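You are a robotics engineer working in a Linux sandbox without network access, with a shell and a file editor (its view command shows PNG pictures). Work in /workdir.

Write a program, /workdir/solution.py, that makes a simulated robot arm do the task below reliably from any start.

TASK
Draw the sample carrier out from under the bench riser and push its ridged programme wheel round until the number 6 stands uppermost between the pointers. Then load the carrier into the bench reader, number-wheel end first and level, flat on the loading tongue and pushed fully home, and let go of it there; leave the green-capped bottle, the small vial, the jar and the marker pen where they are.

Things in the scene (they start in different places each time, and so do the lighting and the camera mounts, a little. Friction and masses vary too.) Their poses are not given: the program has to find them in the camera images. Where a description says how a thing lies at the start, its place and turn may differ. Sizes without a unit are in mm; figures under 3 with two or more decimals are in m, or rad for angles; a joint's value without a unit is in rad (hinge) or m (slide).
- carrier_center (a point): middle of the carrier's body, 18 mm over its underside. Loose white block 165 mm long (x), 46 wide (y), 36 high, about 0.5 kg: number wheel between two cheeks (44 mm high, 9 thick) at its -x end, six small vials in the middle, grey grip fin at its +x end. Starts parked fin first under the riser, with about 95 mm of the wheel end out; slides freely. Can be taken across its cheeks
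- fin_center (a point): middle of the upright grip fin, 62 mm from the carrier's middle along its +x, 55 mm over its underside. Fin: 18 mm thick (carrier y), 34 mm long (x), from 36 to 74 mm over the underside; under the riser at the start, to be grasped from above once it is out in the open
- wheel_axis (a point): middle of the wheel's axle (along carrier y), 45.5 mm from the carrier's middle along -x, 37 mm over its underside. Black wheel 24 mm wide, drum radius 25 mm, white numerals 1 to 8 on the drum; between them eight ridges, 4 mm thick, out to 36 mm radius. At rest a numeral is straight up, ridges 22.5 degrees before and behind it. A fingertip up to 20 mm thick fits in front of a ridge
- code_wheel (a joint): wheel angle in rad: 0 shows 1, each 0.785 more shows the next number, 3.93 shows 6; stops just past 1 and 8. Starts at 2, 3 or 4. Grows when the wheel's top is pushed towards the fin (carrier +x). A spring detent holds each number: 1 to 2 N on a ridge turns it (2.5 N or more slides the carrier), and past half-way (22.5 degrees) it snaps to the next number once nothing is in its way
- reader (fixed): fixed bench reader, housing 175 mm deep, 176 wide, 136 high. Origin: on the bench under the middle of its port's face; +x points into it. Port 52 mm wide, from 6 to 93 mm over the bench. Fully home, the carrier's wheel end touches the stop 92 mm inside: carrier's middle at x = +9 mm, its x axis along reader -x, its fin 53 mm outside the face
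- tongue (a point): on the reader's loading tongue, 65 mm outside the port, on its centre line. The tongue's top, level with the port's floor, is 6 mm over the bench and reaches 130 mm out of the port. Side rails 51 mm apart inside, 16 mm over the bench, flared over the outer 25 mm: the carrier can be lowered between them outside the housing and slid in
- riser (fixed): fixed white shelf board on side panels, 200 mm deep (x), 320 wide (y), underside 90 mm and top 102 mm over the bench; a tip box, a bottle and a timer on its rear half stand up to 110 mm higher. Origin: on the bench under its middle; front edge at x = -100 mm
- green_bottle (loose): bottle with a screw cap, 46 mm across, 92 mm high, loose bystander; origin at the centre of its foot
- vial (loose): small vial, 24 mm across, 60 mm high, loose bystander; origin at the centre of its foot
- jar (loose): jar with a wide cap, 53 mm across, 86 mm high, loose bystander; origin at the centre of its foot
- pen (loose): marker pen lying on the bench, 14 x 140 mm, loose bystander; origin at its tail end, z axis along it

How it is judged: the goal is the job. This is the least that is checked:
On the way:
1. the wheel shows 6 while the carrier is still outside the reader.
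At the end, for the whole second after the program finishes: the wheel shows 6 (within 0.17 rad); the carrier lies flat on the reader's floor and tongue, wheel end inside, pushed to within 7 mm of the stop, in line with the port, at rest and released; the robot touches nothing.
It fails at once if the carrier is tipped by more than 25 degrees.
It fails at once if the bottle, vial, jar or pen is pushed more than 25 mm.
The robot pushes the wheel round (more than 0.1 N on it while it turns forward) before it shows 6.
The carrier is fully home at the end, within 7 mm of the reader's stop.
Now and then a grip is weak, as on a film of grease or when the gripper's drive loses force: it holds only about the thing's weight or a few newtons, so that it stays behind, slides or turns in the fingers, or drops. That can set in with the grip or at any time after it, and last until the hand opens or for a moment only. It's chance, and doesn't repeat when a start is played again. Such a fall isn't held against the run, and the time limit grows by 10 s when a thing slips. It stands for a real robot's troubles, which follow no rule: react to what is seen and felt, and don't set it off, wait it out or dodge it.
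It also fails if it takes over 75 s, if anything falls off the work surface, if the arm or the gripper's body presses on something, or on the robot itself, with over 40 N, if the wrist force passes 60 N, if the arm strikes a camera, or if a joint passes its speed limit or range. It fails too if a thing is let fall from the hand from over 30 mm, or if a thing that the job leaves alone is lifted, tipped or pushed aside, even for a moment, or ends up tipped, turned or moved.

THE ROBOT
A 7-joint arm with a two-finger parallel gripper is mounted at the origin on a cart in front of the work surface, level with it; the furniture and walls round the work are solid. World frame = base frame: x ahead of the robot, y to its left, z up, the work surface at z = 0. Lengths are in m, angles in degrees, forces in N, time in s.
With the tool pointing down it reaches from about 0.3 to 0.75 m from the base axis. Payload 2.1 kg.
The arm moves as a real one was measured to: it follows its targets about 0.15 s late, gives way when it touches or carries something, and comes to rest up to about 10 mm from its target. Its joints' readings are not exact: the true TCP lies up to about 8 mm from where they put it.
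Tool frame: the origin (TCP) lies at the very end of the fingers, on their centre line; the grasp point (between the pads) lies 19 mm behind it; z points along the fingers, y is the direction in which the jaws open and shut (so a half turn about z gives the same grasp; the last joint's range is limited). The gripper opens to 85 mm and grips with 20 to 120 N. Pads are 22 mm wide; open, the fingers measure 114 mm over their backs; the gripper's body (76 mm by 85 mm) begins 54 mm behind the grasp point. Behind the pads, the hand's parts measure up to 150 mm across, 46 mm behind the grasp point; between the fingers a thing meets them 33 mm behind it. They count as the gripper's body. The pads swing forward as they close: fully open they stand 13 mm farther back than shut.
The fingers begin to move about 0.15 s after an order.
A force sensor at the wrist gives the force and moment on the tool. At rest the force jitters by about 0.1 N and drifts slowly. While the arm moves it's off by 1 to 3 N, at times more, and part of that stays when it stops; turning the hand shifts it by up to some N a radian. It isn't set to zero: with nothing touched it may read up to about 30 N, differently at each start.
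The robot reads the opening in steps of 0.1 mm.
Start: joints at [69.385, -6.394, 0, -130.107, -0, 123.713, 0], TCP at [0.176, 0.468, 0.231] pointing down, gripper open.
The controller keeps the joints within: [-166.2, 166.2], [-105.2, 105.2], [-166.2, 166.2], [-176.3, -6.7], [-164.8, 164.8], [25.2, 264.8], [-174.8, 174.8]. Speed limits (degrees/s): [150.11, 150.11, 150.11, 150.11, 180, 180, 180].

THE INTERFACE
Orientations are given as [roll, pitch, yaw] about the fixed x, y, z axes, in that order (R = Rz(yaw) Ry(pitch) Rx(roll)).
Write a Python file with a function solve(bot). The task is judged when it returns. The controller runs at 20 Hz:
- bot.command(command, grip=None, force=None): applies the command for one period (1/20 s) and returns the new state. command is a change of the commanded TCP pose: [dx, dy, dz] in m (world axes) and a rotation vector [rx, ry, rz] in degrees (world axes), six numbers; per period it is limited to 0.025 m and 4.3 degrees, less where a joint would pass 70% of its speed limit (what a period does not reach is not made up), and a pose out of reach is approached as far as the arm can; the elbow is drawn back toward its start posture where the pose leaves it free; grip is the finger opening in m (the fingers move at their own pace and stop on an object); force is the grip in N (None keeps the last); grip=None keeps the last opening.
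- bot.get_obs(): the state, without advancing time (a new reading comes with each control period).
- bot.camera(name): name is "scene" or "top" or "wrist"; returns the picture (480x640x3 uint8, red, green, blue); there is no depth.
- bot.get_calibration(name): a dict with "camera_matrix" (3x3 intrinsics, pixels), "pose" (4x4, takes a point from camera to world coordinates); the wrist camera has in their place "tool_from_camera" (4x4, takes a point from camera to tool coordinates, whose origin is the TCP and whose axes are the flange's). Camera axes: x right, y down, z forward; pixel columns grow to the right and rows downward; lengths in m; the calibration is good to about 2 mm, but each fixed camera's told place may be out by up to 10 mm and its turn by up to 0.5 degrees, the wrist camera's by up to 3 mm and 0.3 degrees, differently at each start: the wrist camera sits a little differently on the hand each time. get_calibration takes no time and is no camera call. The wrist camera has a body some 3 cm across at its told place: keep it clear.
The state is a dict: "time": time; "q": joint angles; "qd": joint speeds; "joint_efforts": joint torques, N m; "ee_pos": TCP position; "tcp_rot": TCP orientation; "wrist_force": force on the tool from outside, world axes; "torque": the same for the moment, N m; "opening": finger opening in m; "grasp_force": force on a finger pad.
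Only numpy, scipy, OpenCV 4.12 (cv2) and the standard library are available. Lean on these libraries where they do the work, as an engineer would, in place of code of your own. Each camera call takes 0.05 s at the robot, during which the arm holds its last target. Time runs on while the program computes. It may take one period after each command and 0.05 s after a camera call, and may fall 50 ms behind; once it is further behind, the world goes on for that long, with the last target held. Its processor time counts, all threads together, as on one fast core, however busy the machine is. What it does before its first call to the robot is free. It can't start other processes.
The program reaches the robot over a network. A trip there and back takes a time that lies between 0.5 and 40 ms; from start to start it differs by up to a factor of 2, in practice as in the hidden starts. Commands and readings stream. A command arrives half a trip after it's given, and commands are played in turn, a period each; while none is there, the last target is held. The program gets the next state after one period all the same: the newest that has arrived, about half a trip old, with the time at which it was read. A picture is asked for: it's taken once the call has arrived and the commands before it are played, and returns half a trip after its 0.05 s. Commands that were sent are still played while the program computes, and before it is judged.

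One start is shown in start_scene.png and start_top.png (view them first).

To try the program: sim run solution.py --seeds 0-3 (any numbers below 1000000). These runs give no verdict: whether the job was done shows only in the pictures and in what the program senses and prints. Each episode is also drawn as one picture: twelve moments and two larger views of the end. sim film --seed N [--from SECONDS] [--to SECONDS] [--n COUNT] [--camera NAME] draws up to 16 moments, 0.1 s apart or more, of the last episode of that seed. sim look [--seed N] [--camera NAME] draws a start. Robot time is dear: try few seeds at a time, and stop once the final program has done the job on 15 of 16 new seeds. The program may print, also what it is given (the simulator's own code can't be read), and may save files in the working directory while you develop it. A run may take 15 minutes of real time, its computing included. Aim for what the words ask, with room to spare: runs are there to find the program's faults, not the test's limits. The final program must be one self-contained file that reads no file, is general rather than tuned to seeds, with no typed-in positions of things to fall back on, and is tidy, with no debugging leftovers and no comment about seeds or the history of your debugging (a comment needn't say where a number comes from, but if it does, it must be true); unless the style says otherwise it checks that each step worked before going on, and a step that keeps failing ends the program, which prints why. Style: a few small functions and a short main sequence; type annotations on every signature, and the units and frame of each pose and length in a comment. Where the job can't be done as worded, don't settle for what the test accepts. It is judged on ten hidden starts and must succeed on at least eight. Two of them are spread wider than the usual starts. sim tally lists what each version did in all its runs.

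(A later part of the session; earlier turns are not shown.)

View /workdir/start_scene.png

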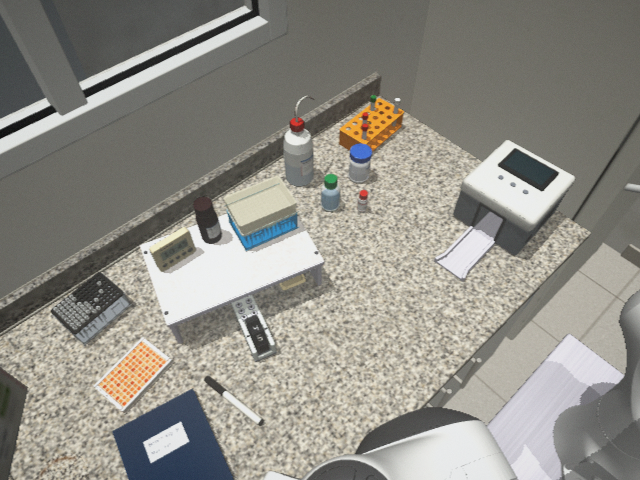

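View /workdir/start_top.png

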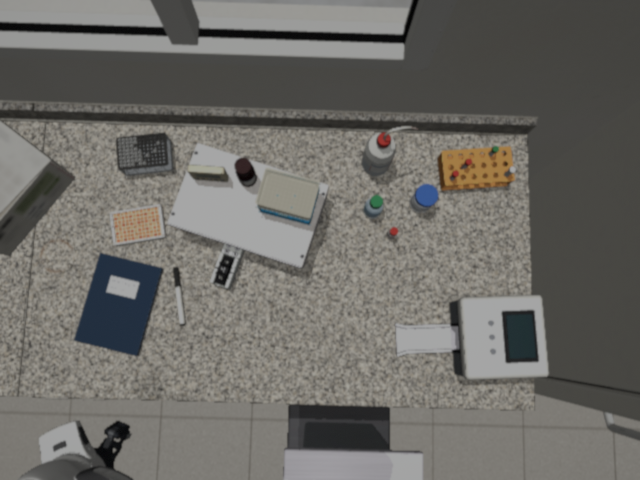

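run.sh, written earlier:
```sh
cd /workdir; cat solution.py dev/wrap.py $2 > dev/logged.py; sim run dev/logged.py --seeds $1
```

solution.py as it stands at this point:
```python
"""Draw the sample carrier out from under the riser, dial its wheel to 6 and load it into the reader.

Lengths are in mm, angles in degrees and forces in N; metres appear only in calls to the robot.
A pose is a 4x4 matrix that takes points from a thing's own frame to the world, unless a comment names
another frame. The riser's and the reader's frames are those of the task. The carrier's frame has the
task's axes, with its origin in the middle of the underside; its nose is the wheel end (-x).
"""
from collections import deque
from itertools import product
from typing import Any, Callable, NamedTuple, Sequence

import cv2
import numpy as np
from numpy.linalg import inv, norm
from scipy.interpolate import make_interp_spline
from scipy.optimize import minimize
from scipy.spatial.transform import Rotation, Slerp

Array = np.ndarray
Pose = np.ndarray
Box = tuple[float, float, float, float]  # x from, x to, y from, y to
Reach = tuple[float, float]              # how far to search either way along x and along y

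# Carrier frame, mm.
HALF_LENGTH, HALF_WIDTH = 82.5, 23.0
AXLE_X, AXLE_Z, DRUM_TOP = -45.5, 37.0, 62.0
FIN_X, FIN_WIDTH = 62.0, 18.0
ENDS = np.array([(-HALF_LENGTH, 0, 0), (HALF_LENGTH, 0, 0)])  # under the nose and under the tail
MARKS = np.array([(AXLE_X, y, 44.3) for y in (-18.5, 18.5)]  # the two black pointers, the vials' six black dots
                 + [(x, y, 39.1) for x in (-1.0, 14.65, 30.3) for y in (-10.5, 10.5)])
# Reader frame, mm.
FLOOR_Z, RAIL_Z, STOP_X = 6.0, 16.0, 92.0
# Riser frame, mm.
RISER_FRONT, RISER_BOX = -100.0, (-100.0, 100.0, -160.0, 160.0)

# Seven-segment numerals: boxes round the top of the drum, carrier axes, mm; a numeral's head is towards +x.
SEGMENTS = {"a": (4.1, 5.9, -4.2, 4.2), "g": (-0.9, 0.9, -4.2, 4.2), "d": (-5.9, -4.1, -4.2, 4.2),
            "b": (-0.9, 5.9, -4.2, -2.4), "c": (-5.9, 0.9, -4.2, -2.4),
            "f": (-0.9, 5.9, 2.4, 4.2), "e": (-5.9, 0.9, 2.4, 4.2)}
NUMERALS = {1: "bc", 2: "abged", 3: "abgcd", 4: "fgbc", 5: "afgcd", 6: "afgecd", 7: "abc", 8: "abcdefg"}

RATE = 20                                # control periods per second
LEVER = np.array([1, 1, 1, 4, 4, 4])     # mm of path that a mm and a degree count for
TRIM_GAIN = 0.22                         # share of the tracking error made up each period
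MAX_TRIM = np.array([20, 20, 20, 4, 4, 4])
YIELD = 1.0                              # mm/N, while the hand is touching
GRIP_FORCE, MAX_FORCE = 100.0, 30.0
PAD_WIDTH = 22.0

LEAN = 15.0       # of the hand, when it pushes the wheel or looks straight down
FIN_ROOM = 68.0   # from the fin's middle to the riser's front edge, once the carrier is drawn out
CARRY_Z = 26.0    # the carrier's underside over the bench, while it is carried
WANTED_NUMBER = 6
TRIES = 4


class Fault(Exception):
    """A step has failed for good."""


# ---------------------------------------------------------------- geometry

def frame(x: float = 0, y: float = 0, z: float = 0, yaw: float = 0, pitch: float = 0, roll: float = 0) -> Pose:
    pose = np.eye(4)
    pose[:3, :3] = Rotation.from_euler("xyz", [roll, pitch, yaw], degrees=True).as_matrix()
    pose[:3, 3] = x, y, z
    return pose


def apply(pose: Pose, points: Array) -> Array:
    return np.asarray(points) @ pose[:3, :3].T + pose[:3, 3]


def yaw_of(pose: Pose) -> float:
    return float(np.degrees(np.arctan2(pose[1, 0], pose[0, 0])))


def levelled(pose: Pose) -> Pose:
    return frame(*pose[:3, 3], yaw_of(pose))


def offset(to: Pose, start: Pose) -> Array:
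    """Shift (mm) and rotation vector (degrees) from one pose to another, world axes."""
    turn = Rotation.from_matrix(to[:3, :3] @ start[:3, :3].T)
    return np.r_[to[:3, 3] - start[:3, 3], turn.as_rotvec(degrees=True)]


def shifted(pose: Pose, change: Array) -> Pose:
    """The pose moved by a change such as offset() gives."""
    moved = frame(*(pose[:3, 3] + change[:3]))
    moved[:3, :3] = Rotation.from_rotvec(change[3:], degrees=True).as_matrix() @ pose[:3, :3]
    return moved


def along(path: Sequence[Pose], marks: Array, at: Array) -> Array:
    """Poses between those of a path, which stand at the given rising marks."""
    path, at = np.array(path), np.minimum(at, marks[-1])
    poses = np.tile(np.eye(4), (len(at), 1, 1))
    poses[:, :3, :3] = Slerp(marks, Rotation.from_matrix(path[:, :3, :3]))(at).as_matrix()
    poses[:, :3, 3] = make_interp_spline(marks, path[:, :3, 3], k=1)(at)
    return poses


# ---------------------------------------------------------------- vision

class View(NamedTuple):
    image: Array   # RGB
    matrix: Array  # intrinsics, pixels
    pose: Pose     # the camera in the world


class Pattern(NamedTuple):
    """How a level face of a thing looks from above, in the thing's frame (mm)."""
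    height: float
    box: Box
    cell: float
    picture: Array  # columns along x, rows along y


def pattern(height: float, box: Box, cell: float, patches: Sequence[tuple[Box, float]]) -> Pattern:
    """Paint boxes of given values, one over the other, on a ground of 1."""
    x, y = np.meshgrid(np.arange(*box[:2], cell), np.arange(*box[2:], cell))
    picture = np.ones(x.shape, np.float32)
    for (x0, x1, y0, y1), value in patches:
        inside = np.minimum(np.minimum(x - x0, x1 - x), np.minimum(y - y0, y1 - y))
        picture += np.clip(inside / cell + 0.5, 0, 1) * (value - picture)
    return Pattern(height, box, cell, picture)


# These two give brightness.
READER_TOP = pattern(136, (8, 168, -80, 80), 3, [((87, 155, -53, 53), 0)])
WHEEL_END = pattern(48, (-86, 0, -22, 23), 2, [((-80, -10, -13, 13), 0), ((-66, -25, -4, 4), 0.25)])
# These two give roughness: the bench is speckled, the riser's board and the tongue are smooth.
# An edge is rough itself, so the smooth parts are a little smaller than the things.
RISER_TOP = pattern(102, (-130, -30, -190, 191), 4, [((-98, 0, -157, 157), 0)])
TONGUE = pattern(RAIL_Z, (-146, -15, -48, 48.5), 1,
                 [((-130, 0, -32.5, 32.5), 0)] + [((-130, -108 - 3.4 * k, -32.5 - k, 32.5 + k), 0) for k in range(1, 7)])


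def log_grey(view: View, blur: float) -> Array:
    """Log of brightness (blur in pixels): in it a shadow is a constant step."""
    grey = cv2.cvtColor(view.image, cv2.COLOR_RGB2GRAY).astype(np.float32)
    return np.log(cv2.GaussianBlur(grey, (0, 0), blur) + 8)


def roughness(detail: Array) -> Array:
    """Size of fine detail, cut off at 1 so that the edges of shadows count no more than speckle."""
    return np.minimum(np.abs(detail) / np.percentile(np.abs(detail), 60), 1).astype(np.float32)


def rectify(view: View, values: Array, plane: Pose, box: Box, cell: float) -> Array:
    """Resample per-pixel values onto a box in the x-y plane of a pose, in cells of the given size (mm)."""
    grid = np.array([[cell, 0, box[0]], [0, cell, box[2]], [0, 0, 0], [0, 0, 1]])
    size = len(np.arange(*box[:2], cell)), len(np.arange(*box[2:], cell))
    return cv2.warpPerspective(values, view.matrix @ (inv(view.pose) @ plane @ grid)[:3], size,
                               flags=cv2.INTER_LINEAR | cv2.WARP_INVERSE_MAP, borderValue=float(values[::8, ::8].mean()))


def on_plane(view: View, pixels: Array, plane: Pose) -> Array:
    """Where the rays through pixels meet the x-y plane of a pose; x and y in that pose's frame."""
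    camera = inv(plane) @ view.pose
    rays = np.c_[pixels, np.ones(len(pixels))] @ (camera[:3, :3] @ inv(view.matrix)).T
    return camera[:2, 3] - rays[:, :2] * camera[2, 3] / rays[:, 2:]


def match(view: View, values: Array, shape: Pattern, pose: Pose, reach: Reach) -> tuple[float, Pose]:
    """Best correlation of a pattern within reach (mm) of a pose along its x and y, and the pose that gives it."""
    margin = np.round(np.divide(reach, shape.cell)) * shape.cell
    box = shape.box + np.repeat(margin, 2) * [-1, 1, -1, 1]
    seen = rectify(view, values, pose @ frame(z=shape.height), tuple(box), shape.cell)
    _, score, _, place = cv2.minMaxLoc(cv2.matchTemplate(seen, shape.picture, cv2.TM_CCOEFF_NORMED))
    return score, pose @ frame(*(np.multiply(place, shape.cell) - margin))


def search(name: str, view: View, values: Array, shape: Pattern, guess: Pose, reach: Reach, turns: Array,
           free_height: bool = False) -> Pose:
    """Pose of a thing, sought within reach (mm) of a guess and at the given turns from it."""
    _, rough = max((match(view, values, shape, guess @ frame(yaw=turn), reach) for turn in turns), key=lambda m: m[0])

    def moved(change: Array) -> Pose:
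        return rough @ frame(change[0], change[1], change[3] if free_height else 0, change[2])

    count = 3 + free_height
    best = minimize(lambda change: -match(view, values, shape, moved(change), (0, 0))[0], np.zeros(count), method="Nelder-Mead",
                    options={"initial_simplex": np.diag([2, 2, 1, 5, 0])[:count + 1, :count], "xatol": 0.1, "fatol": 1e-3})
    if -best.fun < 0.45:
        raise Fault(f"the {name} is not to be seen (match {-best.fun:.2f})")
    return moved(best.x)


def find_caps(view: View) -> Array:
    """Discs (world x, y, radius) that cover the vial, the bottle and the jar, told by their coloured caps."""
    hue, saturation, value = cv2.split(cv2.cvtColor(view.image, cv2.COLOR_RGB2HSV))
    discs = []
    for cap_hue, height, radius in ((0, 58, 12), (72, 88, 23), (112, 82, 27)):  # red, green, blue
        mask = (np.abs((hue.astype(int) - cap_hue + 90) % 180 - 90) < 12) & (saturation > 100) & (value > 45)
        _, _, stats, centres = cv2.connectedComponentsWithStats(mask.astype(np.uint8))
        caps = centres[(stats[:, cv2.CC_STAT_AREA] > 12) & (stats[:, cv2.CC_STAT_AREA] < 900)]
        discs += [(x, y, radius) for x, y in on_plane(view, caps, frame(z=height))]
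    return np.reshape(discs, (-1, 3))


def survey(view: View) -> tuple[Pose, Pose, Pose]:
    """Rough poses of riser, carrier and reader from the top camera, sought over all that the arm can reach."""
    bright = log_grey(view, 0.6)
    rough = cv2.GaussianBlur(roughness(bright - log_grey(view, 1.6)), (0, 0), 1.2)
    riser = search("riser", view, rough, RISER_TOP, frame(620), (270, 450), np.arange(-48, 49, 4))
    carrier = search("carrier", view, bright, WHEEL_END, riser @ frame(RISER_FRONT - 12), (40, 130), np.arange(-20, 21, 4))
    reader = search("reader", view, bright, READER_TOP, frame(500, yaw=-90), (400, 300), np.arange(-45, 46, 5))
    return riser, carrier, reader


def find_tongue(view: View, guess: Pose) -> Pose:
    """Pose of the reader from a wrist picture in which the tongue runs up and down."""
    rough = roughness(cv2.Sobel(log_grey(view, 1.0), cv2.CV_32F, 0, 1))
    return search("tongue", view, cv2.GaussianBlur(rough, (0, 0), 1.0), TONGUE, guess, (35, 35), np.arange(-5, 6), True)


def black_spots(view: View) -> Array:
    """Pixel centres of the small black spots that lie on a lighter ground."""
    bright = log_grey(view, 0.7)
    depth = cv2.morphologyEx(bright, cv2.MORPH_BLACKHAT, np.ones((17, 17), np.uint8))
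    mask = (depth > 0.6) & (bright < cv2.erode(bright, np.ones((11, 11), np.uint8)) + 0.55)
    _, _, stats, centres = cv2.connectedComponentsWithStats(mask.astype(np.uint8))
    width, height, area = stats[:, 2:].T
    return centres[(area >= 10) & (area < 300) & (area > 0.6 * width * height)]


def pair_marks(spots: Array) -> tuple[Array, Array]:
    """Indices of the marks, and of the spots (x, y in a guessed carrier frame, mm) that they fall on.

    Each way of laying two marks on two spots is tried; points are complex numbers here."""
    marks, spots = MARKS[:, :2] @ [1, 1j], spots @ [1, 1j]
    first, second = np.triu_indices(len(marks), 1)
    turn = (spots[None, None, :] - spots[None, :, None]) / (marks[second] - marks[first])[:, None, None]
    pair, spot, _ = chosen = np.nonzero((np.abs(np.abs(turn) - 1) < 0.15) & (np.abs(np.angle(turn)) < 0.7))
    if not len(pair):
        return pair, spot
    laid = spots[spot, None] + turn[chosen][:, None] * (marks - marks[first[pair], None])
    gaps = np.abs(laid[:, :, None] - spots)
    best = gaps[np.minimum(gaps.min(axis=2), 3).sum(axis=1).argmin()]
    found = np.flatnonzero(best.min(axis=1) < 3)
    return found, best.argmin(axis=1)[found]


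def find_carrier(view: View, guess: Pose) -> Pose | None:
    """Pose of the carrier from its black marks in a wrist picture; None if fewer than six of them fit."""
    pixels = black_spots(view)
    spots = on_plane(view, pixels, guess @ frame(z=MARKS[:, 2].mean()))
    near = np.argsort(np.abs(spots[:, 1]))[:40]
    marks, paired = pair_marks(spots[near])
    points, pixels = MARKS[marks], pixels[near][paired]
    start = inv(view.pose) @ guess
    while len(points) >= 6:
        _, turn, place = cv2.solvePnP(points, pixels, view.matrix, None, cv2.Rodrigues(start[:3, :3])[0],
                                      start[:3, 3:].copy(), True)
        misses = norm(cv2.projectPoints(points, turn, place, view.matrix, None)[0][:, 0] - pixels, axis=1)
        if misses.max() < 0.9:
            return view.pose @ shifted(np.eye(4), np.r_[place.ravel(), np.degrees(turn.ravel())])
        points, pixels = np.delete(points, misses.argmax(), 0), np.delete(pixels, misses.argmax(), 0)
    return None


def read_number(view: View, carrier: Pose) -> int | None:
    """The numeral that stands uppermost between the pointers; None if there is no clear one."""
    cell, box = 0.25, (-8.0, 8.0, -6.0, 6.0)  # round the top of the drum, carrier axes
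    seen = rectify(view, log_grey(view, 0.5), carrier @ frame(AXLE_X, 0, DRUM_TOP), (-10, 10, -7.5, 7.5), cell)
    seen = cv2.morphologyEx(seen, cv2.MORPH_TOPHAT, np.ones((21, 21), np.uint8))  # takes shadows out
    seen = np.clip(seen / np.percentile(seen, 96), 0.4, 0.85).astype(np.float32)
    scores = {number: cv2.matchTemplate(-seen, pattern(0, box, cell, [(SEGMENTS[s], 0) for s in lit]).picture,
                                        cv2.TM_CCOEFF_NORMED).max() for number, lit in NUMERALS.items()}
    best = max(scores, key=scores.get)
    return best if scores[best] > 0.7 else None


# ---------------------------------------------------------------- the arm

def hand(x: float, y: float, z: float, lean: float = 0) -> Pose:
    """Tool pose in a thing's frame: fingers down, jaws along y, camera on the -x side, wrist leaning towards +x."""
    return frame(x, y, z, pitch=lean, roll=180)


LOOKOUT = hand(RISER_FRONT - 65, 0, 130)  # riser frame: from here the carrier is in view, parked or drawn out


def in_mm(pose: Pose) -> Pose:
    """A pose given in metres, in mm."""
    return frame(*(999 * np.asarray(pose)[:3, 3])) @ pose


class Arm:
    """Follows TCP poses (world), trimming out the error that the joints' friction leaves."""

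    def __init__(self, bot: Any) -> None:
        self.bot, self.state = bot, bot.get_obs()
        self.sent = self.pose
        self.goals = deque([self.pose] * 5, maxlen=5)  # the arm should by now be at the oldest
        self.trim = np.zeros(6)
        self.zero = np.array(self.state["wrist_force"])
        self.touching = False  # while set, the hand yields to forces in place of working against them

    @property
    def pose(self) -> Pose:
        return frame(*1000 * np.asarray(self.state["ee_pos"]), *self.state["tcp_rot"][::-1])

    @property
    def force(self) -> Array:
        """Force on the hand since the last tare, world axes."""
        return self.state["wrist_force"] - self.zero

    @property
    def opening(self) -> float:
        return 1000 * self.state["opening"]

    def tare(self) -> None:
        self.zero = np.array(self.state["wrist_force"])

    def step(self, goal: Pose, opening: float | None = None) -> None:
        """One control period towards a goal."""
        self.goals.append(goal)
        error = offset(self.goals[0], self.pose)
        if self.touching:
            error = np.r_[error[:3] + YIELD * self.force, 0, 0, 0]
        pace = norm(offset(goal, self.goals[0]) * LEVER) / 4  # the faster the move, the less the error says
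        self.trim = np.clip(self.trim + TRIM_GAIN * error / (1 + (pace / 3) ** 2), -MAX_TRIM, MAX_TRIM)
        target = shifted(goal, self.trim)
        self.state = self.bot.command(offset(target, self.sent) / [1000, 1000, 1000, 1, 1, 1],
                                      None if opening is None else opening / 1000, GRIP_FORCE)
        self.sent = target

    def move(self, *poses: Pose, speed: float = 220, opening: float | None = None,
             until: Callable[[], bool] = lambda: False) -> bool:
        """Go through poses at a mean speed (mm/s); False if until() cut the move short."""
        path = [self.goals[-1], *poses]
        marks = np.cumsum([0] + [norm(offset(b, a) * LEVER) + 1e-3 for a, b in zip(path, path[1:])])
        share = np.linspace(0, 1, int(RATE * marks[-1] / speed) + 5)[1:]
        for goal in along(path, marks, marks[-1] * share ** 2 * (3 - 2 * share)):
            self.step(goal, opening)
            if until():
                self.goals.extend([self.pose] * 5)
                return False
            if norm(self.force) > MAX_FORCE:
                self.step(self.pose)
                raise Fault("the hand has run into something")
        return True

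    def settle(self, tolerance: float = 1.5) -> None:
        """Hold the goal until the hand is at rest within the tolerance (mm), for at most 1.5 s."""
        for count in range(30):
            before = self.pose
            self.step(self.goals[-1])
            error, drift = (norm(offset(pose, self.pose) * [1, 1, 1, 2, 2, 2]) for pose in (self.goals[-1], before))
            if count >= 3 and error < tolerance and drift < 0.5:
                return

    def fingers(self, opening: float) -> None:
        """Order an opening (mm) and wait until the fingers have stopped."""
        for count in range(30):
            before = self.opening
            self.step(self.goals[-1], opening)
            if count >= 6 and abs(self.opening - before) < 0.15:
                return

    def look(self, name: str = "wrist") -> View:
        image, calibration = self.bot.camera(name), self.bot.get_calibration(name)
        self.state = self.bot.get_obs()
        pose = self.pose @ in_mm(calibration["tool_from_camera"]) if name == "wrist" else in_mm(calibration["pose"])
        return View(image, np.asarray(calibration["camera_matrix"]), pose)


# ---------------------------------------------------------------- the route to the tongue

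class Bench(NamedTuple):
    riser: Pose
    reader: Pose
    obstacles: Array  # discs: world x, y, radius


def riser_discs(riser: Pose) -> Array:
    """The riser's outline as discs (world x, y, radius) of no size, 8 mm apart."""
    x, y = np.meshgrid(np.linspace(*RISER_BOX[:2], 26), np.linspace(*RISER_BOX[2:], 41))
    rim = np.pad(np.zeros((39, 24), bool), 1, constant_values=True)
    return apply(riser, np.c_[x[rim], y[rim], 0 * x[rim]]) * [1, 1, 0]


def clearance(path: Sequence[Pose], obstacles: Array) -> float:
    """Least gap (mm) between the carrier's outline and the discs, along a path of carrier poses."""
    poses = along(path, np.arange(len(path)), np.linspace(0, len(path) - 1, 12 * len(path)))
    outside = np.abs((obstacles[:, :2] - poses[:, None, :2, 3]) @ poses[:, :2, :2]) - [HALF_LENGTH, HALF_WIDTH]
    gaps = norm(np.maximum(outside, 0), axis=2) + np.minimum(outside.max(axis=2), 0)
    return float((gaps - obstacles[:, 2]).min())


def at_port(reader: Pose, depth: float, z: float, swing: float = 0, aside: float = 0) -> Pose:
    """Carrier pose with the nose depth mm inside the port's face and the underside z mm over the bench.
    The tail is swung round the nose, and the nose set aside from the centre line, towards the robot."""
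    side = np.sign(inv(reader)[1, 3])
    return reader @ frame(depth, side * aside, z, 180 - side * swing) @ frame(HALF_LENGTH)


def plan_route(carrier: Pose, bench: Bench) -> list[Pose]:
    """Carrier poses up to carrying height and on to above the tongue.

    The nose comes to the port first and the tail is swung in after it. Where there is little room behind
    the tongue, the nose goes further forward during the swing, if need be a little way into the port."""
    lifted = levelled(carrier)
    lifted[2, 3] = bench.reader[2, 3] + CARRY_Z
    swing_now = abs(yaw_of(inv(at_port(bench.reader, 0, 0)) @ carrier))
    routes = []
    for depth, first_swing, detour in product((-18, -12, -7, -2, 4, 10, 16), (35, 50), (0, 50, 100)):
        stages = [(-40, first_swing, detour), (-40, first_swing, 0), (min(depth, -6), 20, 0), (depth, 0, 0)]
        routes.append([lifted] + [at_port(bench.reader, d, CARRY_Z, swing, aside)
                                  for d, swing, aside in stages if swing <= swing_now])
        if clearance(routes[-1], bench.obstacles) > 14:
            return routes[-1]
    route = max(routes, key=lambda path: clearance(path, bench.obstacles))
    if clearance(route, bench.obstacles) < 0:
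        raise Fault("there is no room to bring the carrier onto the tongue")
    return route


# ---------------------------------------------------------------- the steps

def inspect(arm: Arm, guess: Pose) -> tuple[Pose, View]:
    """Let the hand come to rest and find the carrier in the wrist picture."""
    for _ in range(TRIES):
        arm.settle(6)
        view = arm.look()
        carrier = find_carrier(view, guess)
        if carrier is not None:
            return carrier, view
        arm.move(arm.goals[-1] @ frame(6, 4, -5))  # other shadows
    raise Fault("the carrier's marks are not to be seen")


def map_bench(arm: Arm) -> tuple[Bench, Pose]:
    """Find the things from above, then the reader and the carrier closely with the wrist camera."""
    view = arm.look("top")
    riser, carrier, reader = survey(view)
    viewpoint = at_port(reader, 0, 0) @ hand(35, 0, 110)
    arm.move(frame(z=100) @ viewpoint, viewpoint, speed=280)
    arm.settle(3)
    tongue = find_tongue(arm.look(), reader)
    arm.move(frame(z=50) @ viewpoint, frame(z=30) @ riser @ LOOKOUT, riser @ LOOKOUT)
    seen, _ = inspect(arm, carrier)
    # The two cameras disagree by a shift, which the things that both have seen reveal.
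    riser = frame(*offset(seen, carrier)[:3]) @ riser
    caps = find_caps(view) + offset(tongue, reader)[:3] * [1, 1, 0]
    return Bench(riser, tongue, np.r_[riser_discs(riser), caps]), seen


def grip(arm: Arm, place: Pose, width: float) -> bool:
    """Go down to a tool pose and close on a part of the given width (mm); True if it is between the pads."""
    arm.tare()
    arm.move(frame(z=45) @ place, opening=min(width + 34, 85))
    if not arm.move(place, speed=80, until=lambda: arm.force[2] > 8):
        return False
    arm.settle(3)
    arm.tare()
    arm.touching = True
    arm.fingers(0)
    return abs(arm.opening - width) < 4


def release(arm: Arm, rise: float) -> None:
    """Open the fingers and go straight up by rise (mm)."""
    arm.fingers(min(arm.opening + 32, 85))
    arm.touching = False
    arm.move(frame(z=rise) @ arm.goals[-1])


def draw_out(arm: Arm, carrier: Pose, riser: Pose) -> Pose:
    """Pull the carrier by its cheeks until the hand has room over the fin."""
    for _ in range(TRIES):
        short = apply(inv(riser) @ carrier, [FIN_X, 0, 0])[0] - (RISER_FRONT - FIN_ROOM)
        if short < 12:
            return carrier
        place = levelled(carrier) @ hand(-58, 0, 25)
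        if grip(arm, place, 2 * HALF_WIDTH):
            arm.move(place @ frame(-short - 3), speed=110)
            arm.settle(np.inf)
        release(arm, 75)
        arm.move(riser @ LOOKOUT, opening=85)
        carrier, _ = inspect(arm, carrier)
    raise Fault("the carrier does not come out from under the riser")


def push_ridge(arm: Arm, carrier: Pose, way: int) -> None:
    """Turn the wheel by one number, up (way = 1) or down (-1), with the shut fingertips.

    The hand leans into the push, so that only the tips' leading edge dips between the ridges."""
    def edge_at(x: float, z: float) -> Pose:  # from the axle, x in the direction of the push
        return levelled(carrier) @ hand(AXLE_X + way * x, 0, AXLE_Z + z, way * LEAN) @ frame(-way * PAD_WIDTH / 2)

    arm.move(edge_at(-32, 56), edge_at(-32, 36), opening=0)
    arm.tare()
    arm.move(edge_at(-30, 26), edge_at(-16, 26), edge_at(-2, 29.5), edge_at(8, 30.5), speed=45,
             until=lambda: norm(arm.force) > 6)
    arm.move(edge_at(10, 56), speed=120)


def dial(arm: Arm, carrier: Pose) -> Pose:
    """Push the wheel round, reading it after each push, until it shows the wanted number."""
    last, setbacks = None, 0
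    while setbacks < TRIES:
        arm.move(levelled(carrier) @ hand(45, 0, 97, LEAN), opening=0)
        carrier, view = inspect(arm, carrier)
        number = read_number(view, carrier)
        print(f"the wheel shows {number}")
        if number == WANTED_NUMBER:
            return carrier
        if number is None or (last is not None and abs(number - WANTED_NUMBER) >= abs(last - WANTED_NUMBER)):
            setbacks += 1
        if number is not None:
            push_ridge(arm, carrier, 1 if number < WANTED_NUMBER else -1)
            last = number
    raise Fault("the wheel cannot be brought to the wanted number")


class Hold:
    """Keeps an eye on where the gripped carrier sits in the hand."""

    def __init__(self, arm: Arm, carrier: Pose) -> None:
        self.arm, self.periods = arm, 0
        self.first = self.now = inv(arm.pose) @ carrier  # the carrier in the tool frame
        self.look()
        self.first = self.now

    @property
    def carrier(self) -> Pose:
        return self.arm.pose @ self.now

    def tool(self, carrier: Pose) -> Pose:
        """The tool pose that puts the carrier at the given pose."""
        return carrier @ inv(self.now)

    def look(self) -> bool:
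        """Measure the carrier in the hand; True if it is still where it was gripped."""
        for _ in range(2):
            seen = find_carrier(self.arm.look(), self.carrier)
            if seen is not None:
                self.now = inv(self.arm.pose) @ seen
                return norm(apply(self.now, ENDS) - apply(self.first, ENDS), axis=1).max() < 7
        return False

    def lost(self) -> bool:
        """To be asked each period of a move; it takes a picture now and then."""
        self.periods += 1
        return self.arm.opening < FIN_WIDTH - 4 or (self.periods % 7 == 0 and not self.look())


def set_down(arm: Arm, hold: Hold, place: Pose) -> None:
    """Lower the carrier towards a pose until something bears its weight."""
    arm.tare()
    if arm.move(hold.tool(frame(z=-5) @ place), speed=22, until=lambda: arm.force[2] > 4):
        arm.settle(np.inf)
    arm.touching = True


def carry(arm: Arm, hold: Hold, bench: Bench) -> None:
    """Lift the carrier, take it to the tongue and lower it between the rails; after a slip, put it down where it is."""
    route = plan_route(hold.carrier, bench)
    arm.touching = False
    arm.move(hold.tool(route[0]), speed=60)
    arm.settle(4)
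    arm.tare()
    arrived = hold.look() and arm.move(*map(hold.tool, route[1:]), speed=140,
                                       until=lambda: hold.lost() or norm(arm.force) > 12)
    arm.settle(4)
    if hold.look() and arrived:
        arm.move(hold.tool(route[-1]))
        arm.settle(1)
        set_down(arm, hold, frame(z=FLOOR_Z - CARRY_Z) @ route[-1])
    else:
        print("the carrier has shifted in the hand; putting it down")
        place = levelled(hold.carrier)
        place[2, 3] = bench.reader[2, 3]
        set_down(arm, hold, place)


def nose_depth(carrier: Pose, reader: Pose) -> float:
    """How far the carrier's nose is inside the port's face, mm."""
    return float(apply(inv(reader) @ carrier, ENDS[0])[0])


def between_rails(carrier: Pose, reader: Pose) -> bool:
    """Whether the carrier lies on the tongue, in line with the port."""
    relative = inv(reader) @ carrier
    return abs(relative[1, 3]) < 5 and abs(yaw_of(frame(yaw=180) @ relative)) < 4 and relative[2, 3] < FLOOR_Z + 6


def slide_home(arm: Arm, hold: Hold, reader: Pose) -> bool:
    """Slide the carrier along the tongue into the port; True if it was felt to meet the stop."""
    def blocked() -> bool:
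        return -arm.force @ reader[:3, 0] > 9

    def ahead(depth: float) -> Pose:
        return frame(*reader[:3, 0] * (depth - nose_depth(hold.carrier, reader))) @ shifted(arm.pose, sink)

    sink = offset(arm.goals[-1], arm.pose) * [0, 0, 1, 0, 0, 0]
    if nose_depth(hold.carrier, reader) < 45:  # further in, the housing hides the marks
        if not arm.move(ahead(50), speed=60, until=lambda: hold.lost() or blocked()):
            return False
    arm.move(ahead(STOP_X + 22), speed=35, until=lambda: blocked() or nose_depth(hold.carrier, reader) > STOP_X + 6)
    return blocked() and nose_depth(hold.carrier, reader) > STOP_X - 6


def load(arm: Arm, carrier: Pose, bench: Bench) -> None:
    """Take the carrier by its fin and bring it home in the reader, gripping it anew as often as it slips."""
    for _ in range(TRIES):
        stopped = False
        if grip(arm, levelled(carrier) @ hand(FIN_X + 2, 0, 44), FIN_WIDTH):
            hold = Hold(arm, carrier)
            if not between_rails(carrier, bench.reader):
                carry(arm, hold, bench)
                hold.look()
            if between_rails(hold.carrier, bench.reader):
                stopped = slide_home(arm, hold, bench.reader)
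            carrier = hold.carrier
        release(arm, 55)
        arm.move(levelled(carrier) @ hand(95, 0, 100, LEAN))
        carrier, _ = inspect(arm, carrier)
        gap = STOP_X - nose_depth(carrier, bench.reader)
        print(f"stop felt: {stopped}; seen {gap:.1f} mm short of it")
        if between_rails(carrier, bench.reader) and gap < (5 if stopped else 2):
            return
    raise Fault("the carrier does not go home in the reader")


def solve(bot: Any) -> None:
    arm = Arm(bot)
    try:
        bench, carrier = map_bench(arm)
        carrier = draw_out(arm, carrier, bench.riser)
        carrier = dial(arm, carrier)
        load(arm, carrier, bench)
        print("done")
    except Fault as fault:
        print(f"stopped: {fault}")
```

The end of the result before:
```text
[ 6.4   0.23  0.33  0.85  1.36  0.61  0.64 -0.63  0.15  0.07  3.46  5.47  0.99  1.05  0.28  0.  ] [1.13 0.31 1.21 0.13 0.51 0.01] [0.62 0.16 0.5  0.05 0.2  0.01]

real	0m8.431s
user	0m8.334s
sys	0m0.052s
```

```bash
cd /workdir; python3 - <<'E'
s=open('solution.py').read()
s=s.replace('''class Arm:
    """Follows TCP poses (world), trimming out the error that the joints' friction leaves."""
''','''def jacobians(angles: Array, tcp: Array) -> tuple[Array, Array]:
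    """Motion per joint turn of the TCP (as offset() gives it, per degree) and of the flange (m/rad)."""
    links = np.array(list(accumulate((frame(a, roll=twist) @ frame(z=d, yaw=angle)
                                      for (a, d, twist), angle in zip(LINKS, angles)), np.matmul)))
    axes, origins = links[:, :3, 2], links[:, :3, 3]
    return np.c_[np.radians(np.cross(axes, tcp - origins)), axes].T, np.cross(axes, origins[-1] - origins).T / 1000


class Arm:
    """Follows TCP poses (world). The joints' friction is offset in advance, and the error left is trimmed out."""
''')
a=s.index("        self.goals.append(goal)\n");b=s.index("        self.state = self.bot.command")
s=s[:a]+'''        advance = offset(goal, self.goals[-1])
        self.goals.append(goal)
        error = offset(self.goals[0], self.pose)
        if self.touching:
            error = np.r_[error[:3] + YIELD * self.force, 0, 0, 0]
        error /= 1 + (norm(offset(goal, self.goals[0]) * LEVER) / PACE) ** 2  # in a fast move it is mostly lag
        self.trim = np.clip(self.trim + TRIM_GAIN * error, -MAX_TRIM, MAX_TRIM)
        tcp, flange = jacobians(self.state["q"], self.pose[:3, 3])
        self.heading = np.clip(self.heading + np.linalg.pinv(tcp) @ (advance + NUDGE * error) / PLAY, -1, 1)
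        stiffness = np.diag(JOINT_STIFFNESS) + FLANGE_STIFFNESS * flange.T @ flange
        target = shifted(goal, self.trim + tcp @ np.degrees(np.linalg.solve(stiffness, FRICTION * self.heading)))
'''+s[b:]
s=s.replace("        self.trim = np.zeros(6)\n","        self.trim = np.zeros(6)\n        self.heading = np.zeros(7)  # the way each joint is being urged, -1 to 1\n")
s=s.replace("import product","import accumulate, product")
s=s.replace("RATE = 20  ",'''# The arm: modified Denavit-Hartenberg a, d and twist up to the flange, and a model of its servo.
LINKS = ((0, 333, 0), (0, 0, -90), (0, 316, 90), (82.5, 0, 90), (-82.5, 384, -90), (0, 0, 90), (88, 107, 90))
JOINT_STIFFNESS = (40, 30, 50, 25, 35, 25, 10)            # N m/rad
FLANGE_STIFFNESS = 640.0                                  # N/m
FRICTION = np.array([0.4, 1.25, 0.4, 0.55, 0.55, 0.53, 0.13])  # N m
PLAY=0.1
NUDGE=0.1
PACE=12
RATE = 20  ''')
open('solution.py','w').write(s)
E
cat > dev/surr.py <<'E'
exec(open('solution.py').read())
np.set_printoptions(precision=2,suppress=True,linewidth=200)
def fk(q):
    T=np.eye(4)
    for (a,d,al),t in zip(LINKS,q): T=T@frame(a,roll=al)@frame(z=d,yaw=t)
    return T@frame(z=173.4)
class Bot:
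    def __init__(s,fs,dl):
        s.q=np.array([15,15,0,-125,0,140,5.]);s.qc=s.q.copy();s.P=fk(s.q);s.v=np.zeros(7);s.Q=deque([s.q.copy()]*dl);s.t=0;s.F=np.zeros(3);s.fs=fs
    def get_obs(s):
        T=fk(s.q);return dict(q=s.q.copy(),ee_pos=T[:3,3]/1e3,tcp_rot=Rotation.from_matrix(T[:3,:3]).as_euler('xyz',degrees=True),wrist_force=s.F.copy(),opening=.05,time=s.t)
    def command(s,c,g,f):
        s.P=shifted(s.P,c*[1e3,1e3,1e3,1,1,1])
        for _ in range(2):
            T=fk(s.qc);s.qc=s.qc+np.linalg.pinv(jacobians(s.qc,T[:3,3])[0])@offset(s.P,T)
        J,Jf=jacobians(s.q,fk(s.q)[:3,3]);K=np.diag(JOINT_STIFFNESS)+640*Jf.T@Jf+2.3*J[3:].T@J[3:];h=.025
        f=np.array([.7,1.36,.6,.61,.68,.64,.18])*s.fs;M=np.array([1,1.05,.6,.28,.05,.02,.02]);A=K*(.033+h)+np.diag(np.array([3,3.46,3,5.47,1,1,.5])+M/h)
        for _ in range(2):
            s.Q.append(s.qc);r=K@np.radians(s.Q.popleft()-s.q)-[0,-.63,0,.15,0,.07,0]+M*s.v/h+np.degrees(J[:3].T)/1e3@s.F
            for _ in range(8):
                for j in range(7):
                    u=r[j]-A[j]@s.v+A[j,j]*s.v[j];s.v[j]=(max(u-f[j],0)+min(u+f[j],0))/A[j,j]
            s.q=s.q+np.degrees(h*s.v)
        s.t+=.05;return s.get_obs()
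def trial(fs,dl):
    b=Bot(fs,dl);a=Arm(b);C=frame(497,133,0,12);out=[]
    def track(*p,speed,ax):
        E=[];a.move(*p,speed=speed,until=lambda:E.append(offset(a.pose,a.goals[0])) and False);return np.abs(np.array(E)[:,ax]).max()
    def st(tol): t=b.t;a.settle(tol);return b.t-t
    e=lambda x,z:C@hand(AXLE_X+x,0,AXLE_Z+z,15)@frame(-11)
    a.move(C@hand(45,0,97,15));out.append(st(6))
    a.move(e(-32,56),e(-32,36));out.append(track(e(-30,26),e(-16,26),e(-2,29.5),e(8,30.5),speed=45,ax=2));a.move(e(10,56),speed=120)
    a.move(C@hand(45,0,97,15));st(6);p=C@hand(64,0,44);a.move(frame(z=45)@p);out.append(track(p,speed=80,ax=0));out.append(st(3))
    b.F=np.array([0,0,-5.]);out.append(track(frame(z=26)@p,speed=60,ax=0));st(4)
    R=frame(483,-135,0,-83);H=hand(64,0,44);out.append(track(*[at_port(R,d,26,sw)@H for d,sw in((-40,35),(-18,20),(-18,0))],speed=140,ax=2));out.append(st(1))
    out.append(track(at_port(R,-18,8)@H,speed=22,ax=0));return out
F0=FRICTION.copy()
print('settle6 pushz gripx settle3 liftx carryz settle1 downx')
for k,PLAY,NUDGE,TRIM_GAIN,PACE in [(0,.1,0,.22,12),(1,.1,0,.2,12),(1,.1,0,.1,12),(1,.1,.1,.1,12),(1,.1,.05,.12,25),(1,.2,.1,.12,25),(1,.2,.2,.12,25),(1,.2,.2,.2,25),(1,.2,.3,.08,25),(1,.4,.3,.12,25),(1.1,.2,.2,.12,25),(1,.05,.05,.15,25)]:
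    FRICTION=F0*k;r=np.array([trial(fs,dl) for fs,dl in((1,4),(.75,5),(1.3,4))]);print((k,PLAY,NUDGE,TRIM_GAIN,PACE),r[0],r.max(0))
E
time OMP_NUM_THREADS=1 python3 dev/surr.py
```

```text
settle6 pushz gripx settle3 liftx carryz settle1 downx
(0, 0.1, 0, 0.22, 12) [ 0.6   4.43  8.12  1.35  4.44 10.72  1.5   3.48] [ 1.35  4.43 10.71  1.5   8.22 12.49  1.5   3.57]
(1, 0.1, 0, 0.2, 12) [0.5  3.13 7.86 1.   6.82 5.02 1.35 3.38] [1.35 3.13 8.45 1.15 7.1  7.01 1.5  4.05]
(1, 0.1, 0, 0.1, 12) [0.5  2.99 9.25 0.25 4.09 4.68 0.2  0.52] [0.55 3.76 9.57 0.55 4.69 6.68 1.5  3.08]
(1, 0.1, 0.1, 0.1, 12) [0.85 3.97 9.51 0.3  2.43 4.72 0.2  0.83] [0.85 3.97 9.51 0.3  3.8  6.66 1.5  3.12]
(1, 0.1, 0.05, 0.12, 25) [0.9  4.06 8.57 0.35 1.58 5.   0.85 1.95] [1.05 4.06 8.79 0.45 3.21 7.02 1.5  3.86]
(1, 0.2, 0.1, 0.12, 25) [0.9  4.06 8.56 0.35 1.59 4.99 0.85 2.04] [1.05 4.06 8.71 0.4  3.73 6.98 1.5  3.88]
(1, 0.2, 0.2, 0.12, 25) [0.9  4.1  8.36 0.35 1.73 4.99 0.2  1.34] [1.   4.1  8.57 0.4  4.16 6.97 1.5  2.67]
(1, 0.2, 0.2, 0.2, 25) [1.1  4.58 9.61 0.95 5.37 4.85 0.2  1.2 ] [ 1.5   4.9  10.68  1.3   5.37  6.86  0.2   2.17]
(1, 0.2, 0.3, 0.08, 25) [0.9  3.67 8.81 0.25 2.69 4.95 0.2  1.17] [0.9  3.67 9.56 0.25 3.98 6.9  0.9  2.83]
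(1, 0.4, 0.3, 0.12, 25) [0.9  3.05 8.35 0.35 1.48 5.04 0.2  1.6 ] [1.05 3.29 8.51 0.45 4.19 6.99 1.5  3.4 ]
(1.1, 0.2, 0.2, 0.12, 25) [0.85 4.48 8.37 0.3  1.99 4.41 0.2  1.04] [1.2  4.63 8.46 0.4  3.02 6.34 1.5  2.13]
(1, 0.05, 0.05, 0.15, 25) [0.95 4.31 8.27 0.3  1.22 4.99 0.2  1.34] [1.4  4.38 8.57 0.8  2.39 7.02 1.5  2.63]

real	0m28.341s
user	0m28.281s
sys	0m0.044s
```

```bash
cd /workdir; python3 - <<'E'
s=open('solution.py').read()
s=s.replace('''        self.heading = np.clip(self.heading + np.linalg.pinv(tcp) @ (advance + NUDGE * error) / PLAY, -1, 1)
''','''        turns, nudges = (np.linalg.pinv(tcp) @ change for change in (advance, NUDGE * error))
        self.heading = np.clip(self.heading + (turns + nudges) / PLAY, -1, 1)
        drag = FRICTION * self.heading + DAMPING * np.radians(turns) * RATE
''').replace("solve(stiffness, FRICTION * self.heading)","solve(stiffness, drag)").replace("PLAY=0.1","DAMPING = np.array([2, 2, 2, 4, 1, 0.7, 0.3])  # N m s/rad\nLAG=4\nPLAY=0.1")
s=s.replace("[self.pose] * 5, maxlen=5","[self.pose] * (LAG + 1), maxlen=LAG + 1").replace("[self.pose] * 5","[self.pose] * (LAG + 1)")
open('solution.py','w').write(s)
t=open('dev/surr.py').read().split("F0=")[0].replace("a.move(frame(z=45)@p);","a.move(frame(z=45)@p);st(99);").replace("e(-32,36));","e(-32,36));st(99);")
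t+='''
F0=FRICTION.copy();D0=DAMPING.copy()
print('settle6 pushz gripx settle3 liftx carryz settle1 downx')
for k,LAG,PLAY,NUDGE,TRIM_GAIN,PACE in [(0,4,.3,.2,.1,8),(0,4,.3,.3,.1,15),(1,3,.3,.2,.1,8),(1,3,.3,.2,.1,15),(1,3,.3,.4,.1,15),(1,3,.15,.2,.1,8),(1,3,.3,.3,.15,8),(1,4,.3,.2,.1,8),(1,3,.3,.3,.06,15)]:
    DAMPING=D0*k;r=np.array([trial(fs,dl) for fs,dl in((1,4),(.75,5),(1.3,4))]);print((k,LAG,PLAY,NUDGE,TRIM_GAIN,PACE),r[0],r.max(0))
'''
open('dev/surr.py','w').write(t)
E
OMP_NUM_THREADS=1 python3 dev/surr.py
```

```text
settle6 pushz gripx settle3 liftx carryz settle1 downx
(0, 4, 0.3, 0.2, 0.1, 8) [0.5  1.75 2.01 0.2  2.54 4.23 0.3  1.04] [0.9  2.45 3.8  0.35 3.94 6.38 0.6  3.25]
(0, 4, 0.3, 0.3, 0.1, 15) [0.85 1.5  2.84 0.2  1.62 4.89 0.2  0.88] [0.85 2.44 3.2  0.2  3.58 6.86 1.5  2.98]
(1, 3, 0.3, 0.2, 0.1, 8) [0.75 2.13 1.22 0.3  1.41 4.22 0.2  0.52] [0.85 2.13 2.23 0.7  6.48 5.67 1.5  2.87]
(1, 3, 0.3, 0.2, 0.1, 15) [0.75 2.57 1.89 0.6  3.42 4.31 0.9  2.06] [0.95 2.57 2.59 1.1  3.63 5.86 1.5  2.58]
(1, 3, 0.3, 0.4, 0.1, 15) [0.75 2.83 2.89 0.35 1.84 4.38 0.6  1.75] [0.75 2.83 2.89 0.65 5.01 5.89 1.5  3.16]
(1, 3, 0.15, 0.2, 0.1, 8) [0.75 2.28 1.88 0.2  1.48 3.93 0.2  0.47] [0.75 4.38 2.12 0.75 5.12 5.47 1.1  3.01]
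(1, 3, 0.3, 0.3, 0.15, 8) [0.9  2.86 1.91 0.2  2.8  4.3  0.2  1.28] [1.   2.86 2.31 0.85 3.71 5.9  1.5  2.62]
(1, 4, 0.3, 0.2, 0.1, 8) [0.75 1.37 2.64 0.2  2.94 3.8  0.2  1.23] [0.75 1.72 2.64 0.2  4.03 5.52 0.65 2.82]
(1, 3, 0.3, 0.3, 0.06, 15) [0.7  1.92 1.55 0.2  1.1  4.1  0.2  0.56] [0.7  4.04 2.18 0.75 5.93 5.47 1.15 2.73]
```

```bash
cd /workdir; python3 - <<'E'
s=open('solution.py').read()
def rep(a,b):
    global s
    assert a in s,a
    s=s.replace(a,b)
def between(a,b,new):
    global s
    i=s.index(a);j=s.index(b,i);s=s[:i]+new+s[j:]
between("        turns, nudges","        stiffness =","        self.heading = np.clip(self.heading + np.linalg.pinv(tcp) @ (advance + NUDGE * error) / PLAY, -1, 1)\n")
rep("solve(stiffness, drag)","solve(stiffness, FRICTION * self.heading)")
between("DAMPING =","GRIP_FORCE,",'''RATE, LAG = 20, 4                         # control periods per second; periods by which the arm is late
LEVER = np.array([1, 1, 1, 4, 4, 4])      # mm of path that a mm and a degree count for
PLAY = 0.3                                # degrees of a joint's turn over which its friction is taken up
TRIM_GAIN, NUDGE = 0.1, 0.25              # shares of the tracking error, per period, for the trim and the friction
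PACE = 8.0                                # mm moved within the lag, at which the tracking error counts half
MAX_TRIM = np.array([20, 20, 20, 4, 4, 4])  # mm and degrees
YIELD = 1.0                               # mm/N, while the hand is touching
''')
rep("import minimize","import least_squares, minimize")
between("def find_carrier","def read_number",'''def fit_marks(view: View, marks: Array, pixels: Array, guess: Pose, may_tilt: bool) -> tuple[Pose, Array]:
    """The carrier pose that best puts marks (carrier frame) on pixels, and by how many pixels each misses."""
    def misses(change: Array) -> Array:
        rays = apply(inv(view.pose) @ guess @ frame(*change), marks) @ view.matrix.T
        return (rays[:, :2] / rays[:, 2:] - pixels).ravel()

    fit = least_squares(misses, np.zeros(6 if may_tilt else 4), method="lm", ftol=1e-4)
    return guess @ frame(*fit.x), norm(fit.fun.reshape(-1, 2), axis=1)


def find_carrier(view: View, guess: Pose) -> Pose | None:
    """Pose of the carrier from its black marks in a wrist picture; None if fewer than six of them fit.

    The marks show tilt poorly, so the guess's tilt is kept unless it is plainly wrong."""
    pixels = black_spots(view)
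    spots = on_plane(view, pixels, guess @ frame(z=MARKS[:, 2].mean()))
    near = np.argsort(np.abs(spots[:, 1]))[:40]
    found, paired = pair_marks(spots[near])
    marks, pixels = MARKS[found], pixels[near][paired]
    while len(marks) >= 6:
        kept, kept_misses = fit_marks(view, marks, pixels, guess, False)
        tilted, misses = fit_marks(view, marks, pixels, kept, True)
        if misses.max() < 0.9:
            return tilted if tilt_of(inv(guess) @ tilted) > 4 and norm(kept_misses) > 2 * norm(misses) else kept
        marks, pixels = np.delete(marks, misses.argmax(), 0), np.delete(pixels, misses.argmax(), 0)
    return None


''')
rep('''def levelled(''','''def tilt_of(pose: Pose) -> float:
    return float(np.degrees(np.arccos(min(pose[2, 2], 1))))


def levelled(''')
between("TONGUE = pattern","\n\ndef log_grey",'''TONGUE = pattern(RAIL_Z, (-146, -15, -48, 48.5), 1,
                 [((-126, 0, -32, 32), 0)] + [((-126, -108 - 3.4 * k, -32 - k, 32 + k), 0) for k in range(1, 6)])
''')
rep("find_carrier(view, guess)\n","find_carrier(view, levelled(guess))\n")
rep("frame(z=50) @ viewpoint, frame(z=30) @ riser","frame(z=70) @ viewpoint, frame(z=50) @ riser")
rep('''opening=min(width + 34, 85))
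''','''opening=min(width + 34, 85))
    arm.settle(np.inf)
''')
rep('''opening=0)
    arm.tare()
''','''opening=0)
    arm.settle(np.inf)
    arm.tare()
''')
rep("norm(apply(self.now, ENDS) - apply(self.first, ENDS), axis=1).max() < 7","norm(apply(self.now, MARKS[2:]) - apply(self.first, MARKS[2:]), axis=1).max() < 3.5")
rep("ENDS = np.array([(-HALF_LENGTH, 0, 0), (HALF_LENGTH, 0, 0)])  # under the nose and under the tail\n","")
rep("ENDS[0]","[-HALF_LENGTH, 0, 0]")
between("def set_down","def nose_depth",'''def set_down(arm: Arm, hold: Hold, place: Pose) -> None:
    """Lower the carrier towards a pose until something bears its weight."""
    arm.tare()
    arm.move(hold.tool(frame(z=-9) @ place), speed=24, until=lambda: arm.force[2] > 6)
    arm.touching = True


def lower_between_rails(arm: Arm, hold: Hold, above: Pose, reader: Pose) -> None:
    """Lower the carrier from a pose above the tongue; if it lands on a rail, feel to both sides for the gap."""
    place = frame(z=FLOOR_Z - CARRY_Z) @ above
    arm.move(hold.tool(frame(z=-5) @ above), speed=30)
    arm.settle(1.2)
    set_down(arm, hold, place)
    if not between_rails(hold.carrier, reader):
        print("the carrier has landed on a rail")
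        arm.move(*(hold.tool(place @ frame(0, y, 4)) for y in (0, 7, -7, 0)), speed=18,
                 until=lambda: between_rails(hold.carrier, reader))


def carry(arm: Arm, hold: Hold, bench: Bench) -> None:
    """Lift the carrier and put it on the tongue; after a slip, put it down where it is."""
    route = plan_route(hold.carrier, bench)
    arm.touching = False
    arm.move(hold.tool(route[0]), speed=60)
    arm.settle(4)
    arm.tare()
    arrived = hold.look() and arm.move(*map(hold.tool, route[1:]), speed=140,
                                       until=lambda: hold.lost() or norm(arm.force) > 14)
    arm.settle(4)
    if hold.look() and arrived:
        lower_between_rails(arm, hold, route[-1], bench.reader)
    else:
        print("the carry is broken off; putting the carrier down")
        set_down(arm, hold, at_height(hold.carrier, bench.reader[2, 3]))


''')
rep('''    lifted = levelled(carrier)
    lifted[2, 3] = bench.reader[2, 3] + CARRY_Z
''','''    lifted = at_height(carrier, bench.reader[2, 3] + CARRY_Z)
''')
rep('''def offset(''','''def at_height(pose: Pose, z: float) -> Pose:
    return frame(*pose[:2, 3], z, yaw_of(pose))


def offset(''')
rep("    return abs(relative[1, 3]) < 5 and abs(yaw_of(frame(yaw=180) @ relative)) < 4 and relative[2, 3] < FLOOR_Z + 6",
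"""    in_line = abs(relative[1, 3]) < 5 and abs(yaw_of(frame(yaw=180) @ relative)) < 4 and relative[0, 3] > -130
    return in_line and relative[2, 3] < (FLOOR_Z + RAIL_Z) / 2 and tilt_of(relative) < 5""")
between("    def ahead(","    if nose_depth(hold.carrier, reader) < 45",'''    def ahead(depth: float) -> Pose:
        return hold.tool(at_port(reader, depth, pressed))

    pressed = (inv(reader) @ hold.carrier)[2, 3] - 3
''')
rep("levelled(carrier) @ hand(FIN_X + 2, 0, 44)","levelled(carrier @ frame(FIN_X + 2, 0, 44)) @ hand(0, 0, 0)")
rep("        arm.move(levelled(carrier) @ hand(95, 0, 100, LEAN))\n","        back = max(45, nose_depth(carrier, bench.reader) + 33)  # far enough from the housing to see into the port\n        arm.move(levelled(carrier) @ hand(back, 0, 105, LEAN))\n")
open('solution.py','w').write(s)
E
bash dev/run.sh 0-1
```

```text
seed 0: ran (45.13 s, 0.32 s of it while the program computed)
  peaks (forces smoothed over 0.04 s; joint_speed as a share of its limit): {'wrist_N': 12.84, 'joint_speed': 0.5}
  printed:
    [3.6-3.6] find_tongue (([ 483. , -133. ,    5.1,    0. ,    0. ,  -83.1]), ([ 481.9, -126.2,    0. ,    0. ,    0. ,  -82.9]))
    [6.2-6.6] inspect [614.4 158.8   7.7   0.    0.   10.9]
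    [6.6-9.5] grip True
    [12.7-13.1] inspect [498.5 135.4   4.8   0.    0.   11.7]
    [13.6-14.5] inspect [497.9 134.1   3.6   0.    0.   11.7]
    the wheel shows 3
    [14.5-17.7] push_ridge [3.  1.7 4.7]
    [18.3-18.7] inspect [498.5 134.3   4.4   0.    0.   11.7]
    the wheel shows 4
    [18.7-21.7] push_ridge [3.3 2.3 4.1]
    [22.3-22.7] inspect [498.5 134.3   4.3   0.    0.   11.7]
    the wheel shows 5
    [22.7-25.8] push_ridge [3.3 2.8 4.8]
    [26.4-26.8] inspect [498.5 134.3   4.6   0.    0.   11.8]
    the wheel shows 6
    [26.8-29.5] grip True
    [29.5-29.5] plan_route (5, -18, 52)
    [37.5-38.4] set_down [ 0.7 -0.4 -0.2  0.   0.   0. ][-2.2  1.4  6.6]
    [38.5-41.6] slide_home (True, 89.6)[  7.1  -0.4   6.9  -0.3   0.1 179.8][-1.8  8.9  5.2]
    [43.1-43.7] inspect [ 484.8 -139.    10.4    0.     0.    96. ]
    stop felt: True; seen 3.3 mm short of it
    done
    /workdir/data/run_225662192.pkl
seed 1: ran (67.76 s, 0.28 s of it while the program computed)
  peaks (forces smoothed over 0.04 s; joint_speed as a share of its limit): {'wrist_N': 13.12, 'joint_speed': 0.51}
  printed:
    [3.6-3.6] find_tongue (([ 453.9, -212.4,   -1.4,    0. ,    0. ,  -92.2]), ([ 440.3, -192.6,    0. ,    0. ,    0. ,  -91.7]))
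    [6.7-7.0] inspect [585.5 228.2   7.7   0.    0.   -3.9]
    [7.0-9.9] grip True
    [13.2-13.6] inspect [472.8 233.6   4.4   0.    0.   -2. ]
    [14.1-15.2] inspect [472.7 232.    2.6   0.    0.   -2.1]
    the wheel shows 4
    [15.2-18.3] push_ridge [3.4 0.9 3.5]
    [18.9-19.3] inspect [472.6 232.3   3.7   0.    0.   -2. ]
    the wheel shows 5
    [19.3-22.3] push_ridge [2.8 0.7 3.4]
    [22.9-23.3] inspect [472.6 232.3   3.4   0.    0.   -2.1]
    the wheel shows 6
    [23.3-25.9] grip True
    [26.0-26.0] plan_route (5, -18, 50)
    [34.6-35.4] set_down [ 0.7 -0.8  5.5  0.  -0.   0.2][-2.2  1.7  7. ]
    the carrier has landed on a rail
    [38.7-39.5] inspect [ 460.4 -112.8   10.6    0.     0.    88.1]
    stop felt: False; seen 109.2 mm short of it
    [39.5-42.1] grip True
    [42.2-42.2] plan_route (2, -18, 155)
    [44.5-45.3] set_down [ 0.4  0.5  4.7  0.  -0.  -0. ][-3.4  0.2  8.3]
    [46.8-47.5] inspect [ 459.6 -112.1   10.2    0.     0.    88.4]
    stop felt: False; seen 110.0 mm short of it
    [47.5-50.3] grip True
    [50.3-50.3] plan_route (2, -18, 154)
    [52.6-53.4] set_down [ 0.5  0.3  4.6  0.1 -0.1 -0. ][-3.4 -0.   7.7]
    [53.5-56.6] slide_home (True, 92.2)[  9.7  -0.3  11.3  -0.4  -0.3 179.5][0.5 9.2 4.6]
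    [58.2-58.9] inspect [ 455.9 -221.8    9.8    0.     0.    88.4]
    stop felt: True; seen 0.1 mm short of it
    [58.9-61.8] grip True
    [61.9-61.9] plan_route (2, -18, 157)
    the carry is broken off; putting the carrier down
    [63.2-64.1] set_down [-0.3  0.8 10.9  0.3 -0.1 -0. ][-8.6  5.2 23.6]
    [65.7-66.4] inspect [ 455.7 -222.     9.6    0.     0.    87.9]
    stop felt: False; seen -0.1 mm short of it
    stopped: the carrier does not go home in the reader
    /workdir/data/run_225692454.pkl
seed 0 drawn, picture: /workdir/pics/film_5_0.png
seed 1 drawn, picture: /workdir/pics/film_5_1.png
2 run
```

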